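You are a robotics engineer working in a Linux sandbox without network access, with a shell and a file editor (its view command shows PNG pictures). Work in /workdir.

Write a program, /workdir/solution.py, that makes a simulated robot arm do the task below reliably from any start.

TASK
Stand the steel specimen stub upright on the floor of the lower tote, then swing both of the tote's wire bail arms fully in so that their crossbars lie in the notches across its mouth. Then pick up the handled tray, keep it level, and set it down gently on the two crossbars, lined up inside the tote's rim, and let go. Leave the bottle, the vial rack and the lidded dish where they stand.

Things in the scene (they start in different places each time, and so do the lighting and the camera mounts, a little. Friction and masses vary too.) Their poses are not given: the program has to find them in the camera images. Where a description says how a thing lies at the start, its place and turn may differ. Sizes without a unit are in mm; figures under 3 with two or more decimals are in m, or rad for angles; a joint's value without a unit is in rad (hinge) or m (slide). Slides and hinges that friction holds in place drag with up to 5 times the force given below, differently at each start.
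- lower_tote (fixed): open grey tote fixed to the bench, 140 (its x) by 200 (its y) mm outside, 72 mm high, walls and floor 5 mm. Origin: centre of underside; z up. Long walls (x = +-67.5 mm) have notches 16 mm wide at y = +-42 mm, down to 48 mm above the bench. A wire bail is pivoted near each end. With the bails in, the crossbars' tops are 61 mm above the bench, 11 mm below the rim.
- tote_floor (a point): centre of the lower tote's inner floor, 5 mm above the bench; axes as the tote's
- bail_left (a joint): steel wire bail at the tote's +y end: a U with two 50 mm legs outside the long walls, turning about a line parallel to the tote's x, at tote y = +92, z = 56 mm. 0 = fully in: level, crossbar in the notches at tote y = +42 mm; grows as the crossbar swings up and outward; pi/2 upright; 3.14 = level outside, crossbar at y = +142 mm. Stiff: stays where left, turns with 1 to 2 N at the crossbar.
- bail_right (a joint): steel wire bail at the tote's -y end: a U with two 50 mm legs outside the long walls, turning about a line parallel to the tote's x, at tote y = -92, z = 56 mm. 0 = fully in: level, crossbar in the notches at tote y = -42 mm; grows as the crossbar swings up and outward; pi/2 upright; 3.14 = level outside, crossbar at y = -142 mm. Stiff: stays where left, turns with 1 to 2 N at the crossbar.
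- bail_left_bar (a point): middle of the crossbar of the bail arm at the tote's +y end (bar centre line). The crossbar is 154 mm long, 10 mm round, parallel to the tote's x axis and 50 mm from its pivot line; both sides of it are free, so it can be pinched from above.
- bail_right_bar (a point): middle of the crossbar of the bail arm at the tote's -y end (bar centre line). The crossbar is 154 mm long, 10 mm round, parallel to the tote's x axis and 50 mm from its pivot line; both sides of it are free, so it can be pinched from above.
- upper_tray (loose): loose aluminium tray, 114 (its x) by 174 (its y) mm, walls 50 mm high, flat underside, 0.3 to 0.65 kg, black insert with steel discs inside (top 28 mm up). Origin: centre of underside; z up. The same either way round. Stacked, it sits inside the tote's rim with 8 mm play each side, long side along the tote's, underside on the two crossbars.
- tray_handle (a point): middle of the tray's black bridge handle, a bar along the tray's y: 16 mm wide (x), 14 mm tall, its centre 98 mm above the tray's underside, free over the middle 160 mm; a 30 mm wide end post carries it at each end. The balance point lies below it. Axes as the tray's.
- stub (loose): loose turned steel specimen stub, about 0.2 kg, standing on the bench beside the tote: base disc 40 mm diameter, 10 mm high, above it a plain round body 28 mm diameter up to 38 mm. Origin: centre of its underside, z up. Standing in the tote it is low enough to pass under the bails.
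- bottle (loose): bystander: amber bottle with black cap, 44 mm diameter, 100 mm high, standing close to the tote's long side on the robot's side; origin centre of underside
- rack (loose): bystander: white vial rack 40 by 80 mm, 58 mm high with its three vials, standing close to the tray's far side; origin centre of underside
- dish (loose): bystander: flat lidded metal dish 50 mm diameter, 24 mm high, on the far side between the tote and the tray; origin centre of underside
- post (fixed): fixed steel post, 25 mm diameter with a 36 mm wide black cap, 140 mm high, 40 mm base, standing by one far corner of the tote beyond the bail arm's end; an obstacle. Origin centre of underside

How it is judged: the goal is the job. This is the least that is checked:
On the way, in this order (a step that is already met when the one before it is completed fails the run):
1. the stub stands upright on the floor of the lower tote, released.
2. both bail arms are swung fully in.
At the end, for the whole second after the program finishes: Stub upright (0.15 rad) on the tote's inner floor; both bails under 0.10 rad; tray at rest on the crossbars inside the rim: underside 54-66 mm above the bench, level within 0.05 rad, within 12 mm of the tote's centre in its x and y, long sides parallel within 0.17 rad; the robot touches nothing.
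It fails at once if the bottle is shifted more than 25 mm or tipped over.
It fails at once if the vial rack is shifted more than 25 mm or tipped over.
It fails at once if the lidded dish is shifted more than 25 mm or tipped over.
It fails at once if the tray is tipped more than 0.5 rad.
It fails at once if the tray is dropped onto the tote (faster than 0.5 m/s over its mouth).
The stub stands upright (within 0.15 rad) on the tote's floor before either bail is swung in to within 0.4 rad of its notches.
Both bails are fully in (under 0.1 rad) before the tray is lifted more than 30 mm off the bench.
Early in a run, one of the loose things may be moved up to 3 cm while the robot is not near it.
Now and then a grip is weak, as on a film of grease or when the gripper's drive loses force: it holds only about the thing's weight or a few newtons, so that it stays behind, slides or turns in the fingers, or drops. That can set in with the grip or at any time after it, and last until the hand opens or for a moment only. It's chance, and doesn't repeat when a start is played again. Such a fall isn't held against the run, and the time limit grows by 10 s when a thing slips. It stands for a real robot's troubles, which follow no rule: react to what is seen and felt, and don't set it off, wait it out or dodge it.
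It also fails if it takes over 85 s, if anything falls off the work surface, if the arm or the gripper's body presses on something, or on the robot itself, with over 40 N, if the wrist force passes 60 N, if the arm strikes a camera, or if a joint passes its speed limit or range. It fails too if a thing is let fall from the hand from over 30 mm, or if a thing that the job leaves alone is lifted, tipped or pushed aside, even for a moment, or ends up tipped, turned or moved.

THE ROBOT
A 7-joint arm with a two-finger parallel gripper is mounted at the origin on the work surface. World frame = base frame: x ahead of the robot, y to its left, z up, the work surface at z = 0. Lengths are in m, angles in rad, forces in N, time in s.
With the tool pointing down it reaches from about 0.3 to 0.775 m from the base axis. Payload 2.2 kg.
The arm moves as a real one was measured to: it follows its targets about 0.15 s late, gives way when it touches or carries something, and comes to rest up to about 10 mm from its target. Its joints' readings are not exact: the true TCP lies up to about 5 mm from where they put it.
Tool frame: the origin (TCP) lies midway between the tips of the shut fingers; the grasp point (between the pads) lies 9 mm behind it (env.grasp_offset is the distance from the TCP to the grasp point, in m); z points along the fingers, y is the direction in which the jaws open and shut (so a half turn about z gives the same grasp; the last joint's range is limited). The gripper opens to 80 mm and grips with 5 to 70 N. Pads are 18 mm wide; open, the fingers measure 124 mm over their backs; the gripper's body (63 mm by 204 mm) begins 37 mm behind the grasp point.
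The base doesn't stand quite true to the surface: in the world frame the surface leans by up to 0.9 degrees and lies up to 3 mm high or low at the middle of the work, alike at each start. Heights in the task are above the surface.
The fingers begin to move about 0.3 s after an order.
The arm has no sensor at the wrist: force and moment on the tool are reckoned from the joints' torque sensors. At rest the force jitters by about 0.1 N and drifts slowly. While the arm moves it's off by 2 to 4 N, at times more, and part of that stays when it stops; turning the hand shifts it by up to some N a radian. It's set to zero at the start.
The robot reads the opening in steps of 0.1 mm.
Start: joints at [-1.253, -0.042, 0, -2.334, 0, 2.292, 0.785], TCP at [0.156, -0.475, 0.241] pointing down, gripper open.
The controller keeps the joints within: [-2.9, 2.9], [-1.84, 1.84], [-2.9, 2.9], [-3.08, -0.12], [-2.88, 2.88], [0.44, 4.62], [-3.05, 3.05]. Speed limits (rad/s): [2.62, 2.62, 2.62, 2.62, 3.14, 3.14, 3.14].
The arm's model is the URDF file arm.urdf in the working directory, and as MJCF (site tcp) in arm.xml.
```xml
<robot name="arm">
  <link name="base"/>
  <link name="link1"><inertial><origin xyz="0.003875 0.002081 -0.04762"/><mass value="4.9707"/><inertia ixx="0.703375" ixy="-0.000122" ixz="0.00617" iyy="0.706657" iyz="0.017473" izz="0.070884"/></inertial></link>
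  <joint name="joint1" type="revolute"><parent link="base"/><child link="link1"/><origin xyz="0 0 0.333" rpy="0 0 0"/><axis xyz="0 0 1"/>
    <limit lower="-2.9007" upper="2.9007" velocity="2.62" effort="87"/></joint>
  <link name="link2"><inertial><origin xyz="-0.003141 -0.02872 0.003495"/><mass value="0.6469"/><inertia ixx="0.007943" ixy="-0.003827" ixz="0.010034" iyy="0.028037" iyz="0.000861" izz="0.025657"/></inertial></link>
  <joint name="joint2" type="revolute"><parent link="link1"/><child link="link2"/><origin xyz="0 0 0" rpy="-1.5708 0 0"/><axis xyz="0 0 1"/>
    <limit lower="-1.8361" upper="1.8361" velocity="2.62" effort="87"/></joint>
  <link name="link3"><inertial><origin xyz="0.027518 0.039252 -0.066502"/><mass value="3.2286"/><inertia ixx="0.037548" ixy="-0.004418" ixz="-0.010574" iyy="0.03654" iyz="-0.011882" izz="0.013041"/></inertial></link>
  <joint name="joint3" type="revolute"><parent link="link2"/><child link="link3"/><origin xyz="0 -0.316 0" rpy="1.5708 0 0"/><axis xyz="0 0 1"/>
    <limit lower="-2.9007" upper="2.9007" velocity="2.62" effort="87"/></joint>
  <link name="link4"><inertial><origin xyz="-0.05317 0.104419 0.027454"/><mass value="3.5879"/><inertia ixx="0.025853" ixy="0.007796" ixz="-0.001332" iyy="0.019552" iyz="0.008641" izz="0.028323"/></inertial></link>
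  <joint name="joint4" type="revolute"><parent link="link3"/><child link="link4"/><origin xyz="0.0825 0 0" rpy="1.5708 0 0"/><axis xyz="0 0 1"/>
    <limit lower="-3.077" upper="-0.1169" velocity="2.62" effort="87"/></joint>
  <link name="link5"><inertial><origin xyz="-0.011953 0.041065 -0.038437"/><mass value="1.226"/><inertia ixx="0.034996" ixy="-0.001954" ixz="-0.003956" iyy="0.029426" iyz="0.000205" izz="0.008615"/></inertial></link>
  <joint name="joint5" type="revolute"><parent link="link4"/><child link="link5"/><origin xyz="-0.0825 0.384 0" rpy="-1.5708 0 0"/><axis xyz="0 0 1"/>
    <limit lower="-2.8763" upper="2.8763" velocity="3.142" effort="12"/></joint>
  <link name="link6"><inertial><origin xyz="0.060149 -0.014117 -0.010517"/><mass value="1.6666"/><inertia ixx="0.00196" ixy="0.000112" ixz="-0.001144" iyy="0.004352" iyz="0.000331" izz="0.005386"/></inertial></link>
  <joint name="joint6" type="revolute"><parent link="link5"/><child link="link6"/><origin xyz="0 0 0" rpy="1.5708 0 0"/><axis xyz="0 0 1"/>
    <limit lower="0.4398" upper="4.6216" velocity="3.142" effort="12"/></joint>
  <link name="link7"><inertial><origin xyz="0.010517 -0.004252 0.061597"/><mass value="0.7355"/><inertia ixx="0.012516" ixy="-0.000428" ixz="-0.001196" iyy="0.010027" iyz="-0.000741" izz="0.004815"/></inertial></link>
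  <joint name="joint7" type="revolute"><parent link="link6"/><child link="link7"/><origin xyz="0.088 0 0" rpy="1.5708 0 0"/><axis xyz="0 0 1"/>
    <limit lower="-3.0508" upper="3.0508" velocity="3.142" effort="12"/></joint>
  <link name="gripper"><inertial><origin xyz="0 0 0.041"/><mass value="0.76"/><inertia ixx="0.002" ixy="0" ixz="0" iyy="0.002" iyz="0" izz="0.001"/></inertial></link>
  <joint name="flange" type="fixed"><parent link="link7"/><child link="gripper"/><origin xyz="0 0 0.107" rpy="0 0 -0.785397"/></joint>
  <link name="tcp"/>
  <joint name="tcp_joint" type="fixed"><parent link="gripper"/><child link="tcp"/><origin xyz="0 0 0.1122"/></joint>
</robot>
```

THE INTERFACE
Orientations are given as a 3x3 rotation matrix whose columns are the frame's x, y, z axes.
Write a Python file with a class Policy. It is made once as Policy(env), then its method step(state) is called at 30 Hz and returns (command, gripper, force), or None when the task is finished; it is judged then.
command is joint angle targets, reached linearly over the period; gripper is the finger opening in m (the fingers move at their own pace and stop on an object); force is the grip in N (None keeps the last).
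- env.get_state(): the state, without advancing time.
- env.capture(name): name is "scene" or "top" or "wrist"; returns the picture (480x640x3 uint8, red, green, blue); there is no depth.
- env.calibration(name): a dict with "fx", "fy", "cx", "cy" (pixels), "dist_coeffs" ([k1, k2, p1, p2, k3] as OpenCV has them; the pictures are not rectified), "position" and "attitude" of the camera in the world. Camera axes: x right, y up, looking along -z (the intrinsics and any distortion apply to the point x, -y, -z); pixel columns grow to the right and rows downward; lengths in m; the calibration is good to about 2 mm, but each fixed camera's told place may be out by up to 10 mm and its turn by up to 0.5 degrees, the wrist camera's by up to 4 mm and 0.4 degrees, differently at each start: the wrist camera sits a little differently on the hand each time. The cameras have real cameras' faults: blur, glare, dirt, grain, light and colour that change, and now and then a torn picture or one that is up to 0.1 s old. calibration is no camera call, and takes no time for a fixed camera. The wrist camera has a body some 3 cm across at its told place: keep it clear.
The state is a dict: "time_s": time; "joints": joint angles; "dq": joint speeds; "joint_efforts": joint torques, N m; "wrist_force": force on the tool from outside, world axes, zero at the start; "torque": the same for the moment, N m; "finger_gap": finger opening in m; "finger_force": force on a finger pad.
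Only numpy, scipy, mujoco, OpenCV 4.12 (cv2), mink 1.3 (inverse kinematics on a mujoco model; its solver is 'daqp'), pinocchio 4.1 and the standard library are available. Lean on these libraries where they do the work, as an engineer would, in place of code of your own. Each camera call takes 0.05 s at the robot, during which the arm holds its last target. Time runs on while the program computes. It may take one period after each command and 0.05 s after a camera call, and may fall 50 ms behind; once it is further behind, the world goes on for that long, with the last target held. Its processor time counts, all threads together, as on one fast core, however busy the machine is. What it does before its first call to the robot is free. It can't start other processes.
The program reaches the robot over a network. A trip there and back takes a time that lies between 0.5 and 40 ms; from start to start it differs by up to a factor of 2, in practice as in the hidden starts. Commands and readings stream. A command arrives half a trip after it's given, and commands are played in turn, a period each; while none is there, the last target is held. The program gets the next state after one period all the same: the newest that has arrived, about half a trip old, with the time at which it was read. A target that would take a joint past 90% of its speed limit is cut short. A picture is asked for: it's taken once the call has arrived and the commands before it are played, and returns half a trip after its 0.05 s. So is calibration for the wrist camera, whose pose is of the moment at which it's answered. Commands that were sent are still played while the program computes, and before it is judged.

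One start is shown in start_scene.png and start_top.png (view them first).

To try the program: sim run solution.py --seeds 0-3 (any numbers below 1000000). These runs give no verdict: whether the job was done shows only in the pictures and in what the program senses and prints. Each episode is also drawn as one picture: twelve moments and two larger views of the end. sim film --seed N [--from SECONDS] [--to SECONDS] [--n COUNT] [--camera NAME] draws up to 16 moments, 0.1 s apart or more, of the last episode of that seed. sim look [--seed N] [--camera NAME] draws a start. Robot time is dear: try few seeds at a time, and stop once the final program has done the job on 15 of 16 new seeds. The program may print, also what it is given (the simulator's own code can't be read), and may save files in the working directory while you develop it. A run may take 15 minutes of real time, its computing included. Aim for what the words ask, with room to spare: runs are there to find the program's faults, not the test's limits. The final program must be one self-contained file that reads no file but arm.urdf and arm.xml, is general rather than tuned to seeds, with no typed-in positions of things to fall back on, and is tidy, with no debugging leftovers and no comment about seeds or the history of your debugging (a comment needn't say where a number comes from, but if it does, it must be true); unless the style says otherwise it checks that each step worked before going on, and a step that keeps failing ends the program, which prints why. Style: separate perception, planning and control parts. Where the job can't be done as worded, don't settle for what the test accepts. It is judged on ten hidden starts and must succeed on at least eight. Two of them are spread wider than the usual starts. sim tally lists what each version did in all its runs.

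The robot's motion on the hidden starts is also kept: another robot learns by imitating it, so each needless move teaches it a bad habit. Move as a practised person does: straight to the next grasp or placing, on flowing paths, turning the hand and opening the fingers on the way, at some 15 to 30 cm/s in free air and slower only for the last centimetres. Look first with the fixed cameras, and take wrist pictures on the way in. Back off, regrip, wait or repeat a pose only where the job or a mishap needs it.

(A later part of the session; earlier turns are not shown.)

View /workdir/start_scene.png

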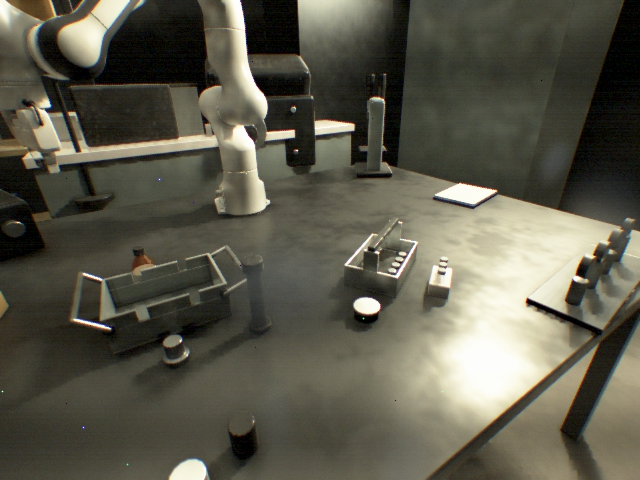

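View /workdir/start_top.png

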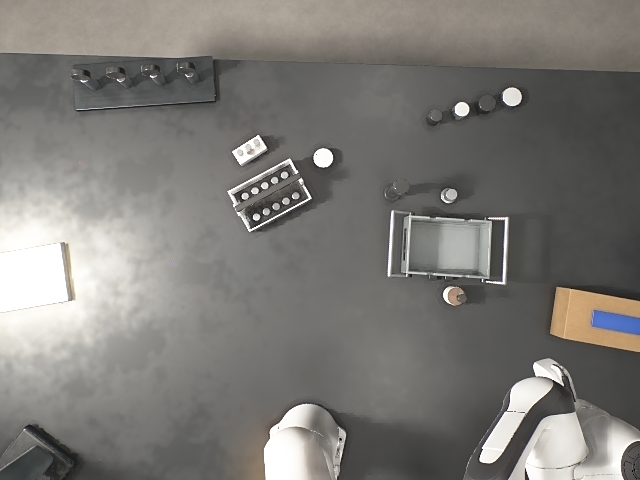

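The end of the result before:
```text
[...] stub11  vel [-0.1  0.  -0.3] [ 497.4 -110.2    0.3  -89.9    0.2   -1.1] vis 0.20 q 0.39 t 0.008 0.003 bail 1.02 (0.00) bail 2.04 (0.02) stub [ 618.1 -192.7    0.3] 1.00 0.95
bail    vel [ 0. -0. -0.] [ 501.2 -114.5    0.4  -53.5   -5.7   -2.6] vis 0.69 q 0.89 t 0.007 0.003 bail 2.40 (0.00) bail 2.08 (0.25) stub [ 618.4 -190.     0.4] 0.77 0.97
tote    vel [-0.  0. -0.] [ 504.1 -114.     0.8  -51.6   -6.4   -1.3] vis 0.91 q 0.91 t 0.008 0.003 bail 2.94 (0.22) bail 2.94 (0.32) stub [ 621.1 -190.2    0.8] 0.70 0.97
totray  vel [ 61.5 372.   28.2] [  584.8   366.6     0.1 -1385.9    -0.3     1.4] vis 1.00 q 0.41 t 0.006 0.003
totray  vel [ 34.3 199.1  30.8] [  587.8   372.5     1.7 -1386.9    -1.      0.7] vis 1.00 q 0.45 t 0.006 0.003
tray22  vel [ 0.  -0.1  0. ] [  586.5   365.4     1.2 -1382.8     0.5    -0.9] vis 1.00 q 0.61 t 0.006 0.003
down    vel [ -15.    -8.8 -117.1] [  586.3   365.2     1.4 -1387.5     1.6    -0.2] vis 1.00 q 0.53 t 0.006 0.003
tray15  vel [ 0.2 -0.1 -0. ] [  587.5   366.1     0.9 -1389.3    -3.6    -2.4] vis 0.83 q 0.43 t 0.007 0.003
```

View /workdir/m0.png

View /workdir/m6.png

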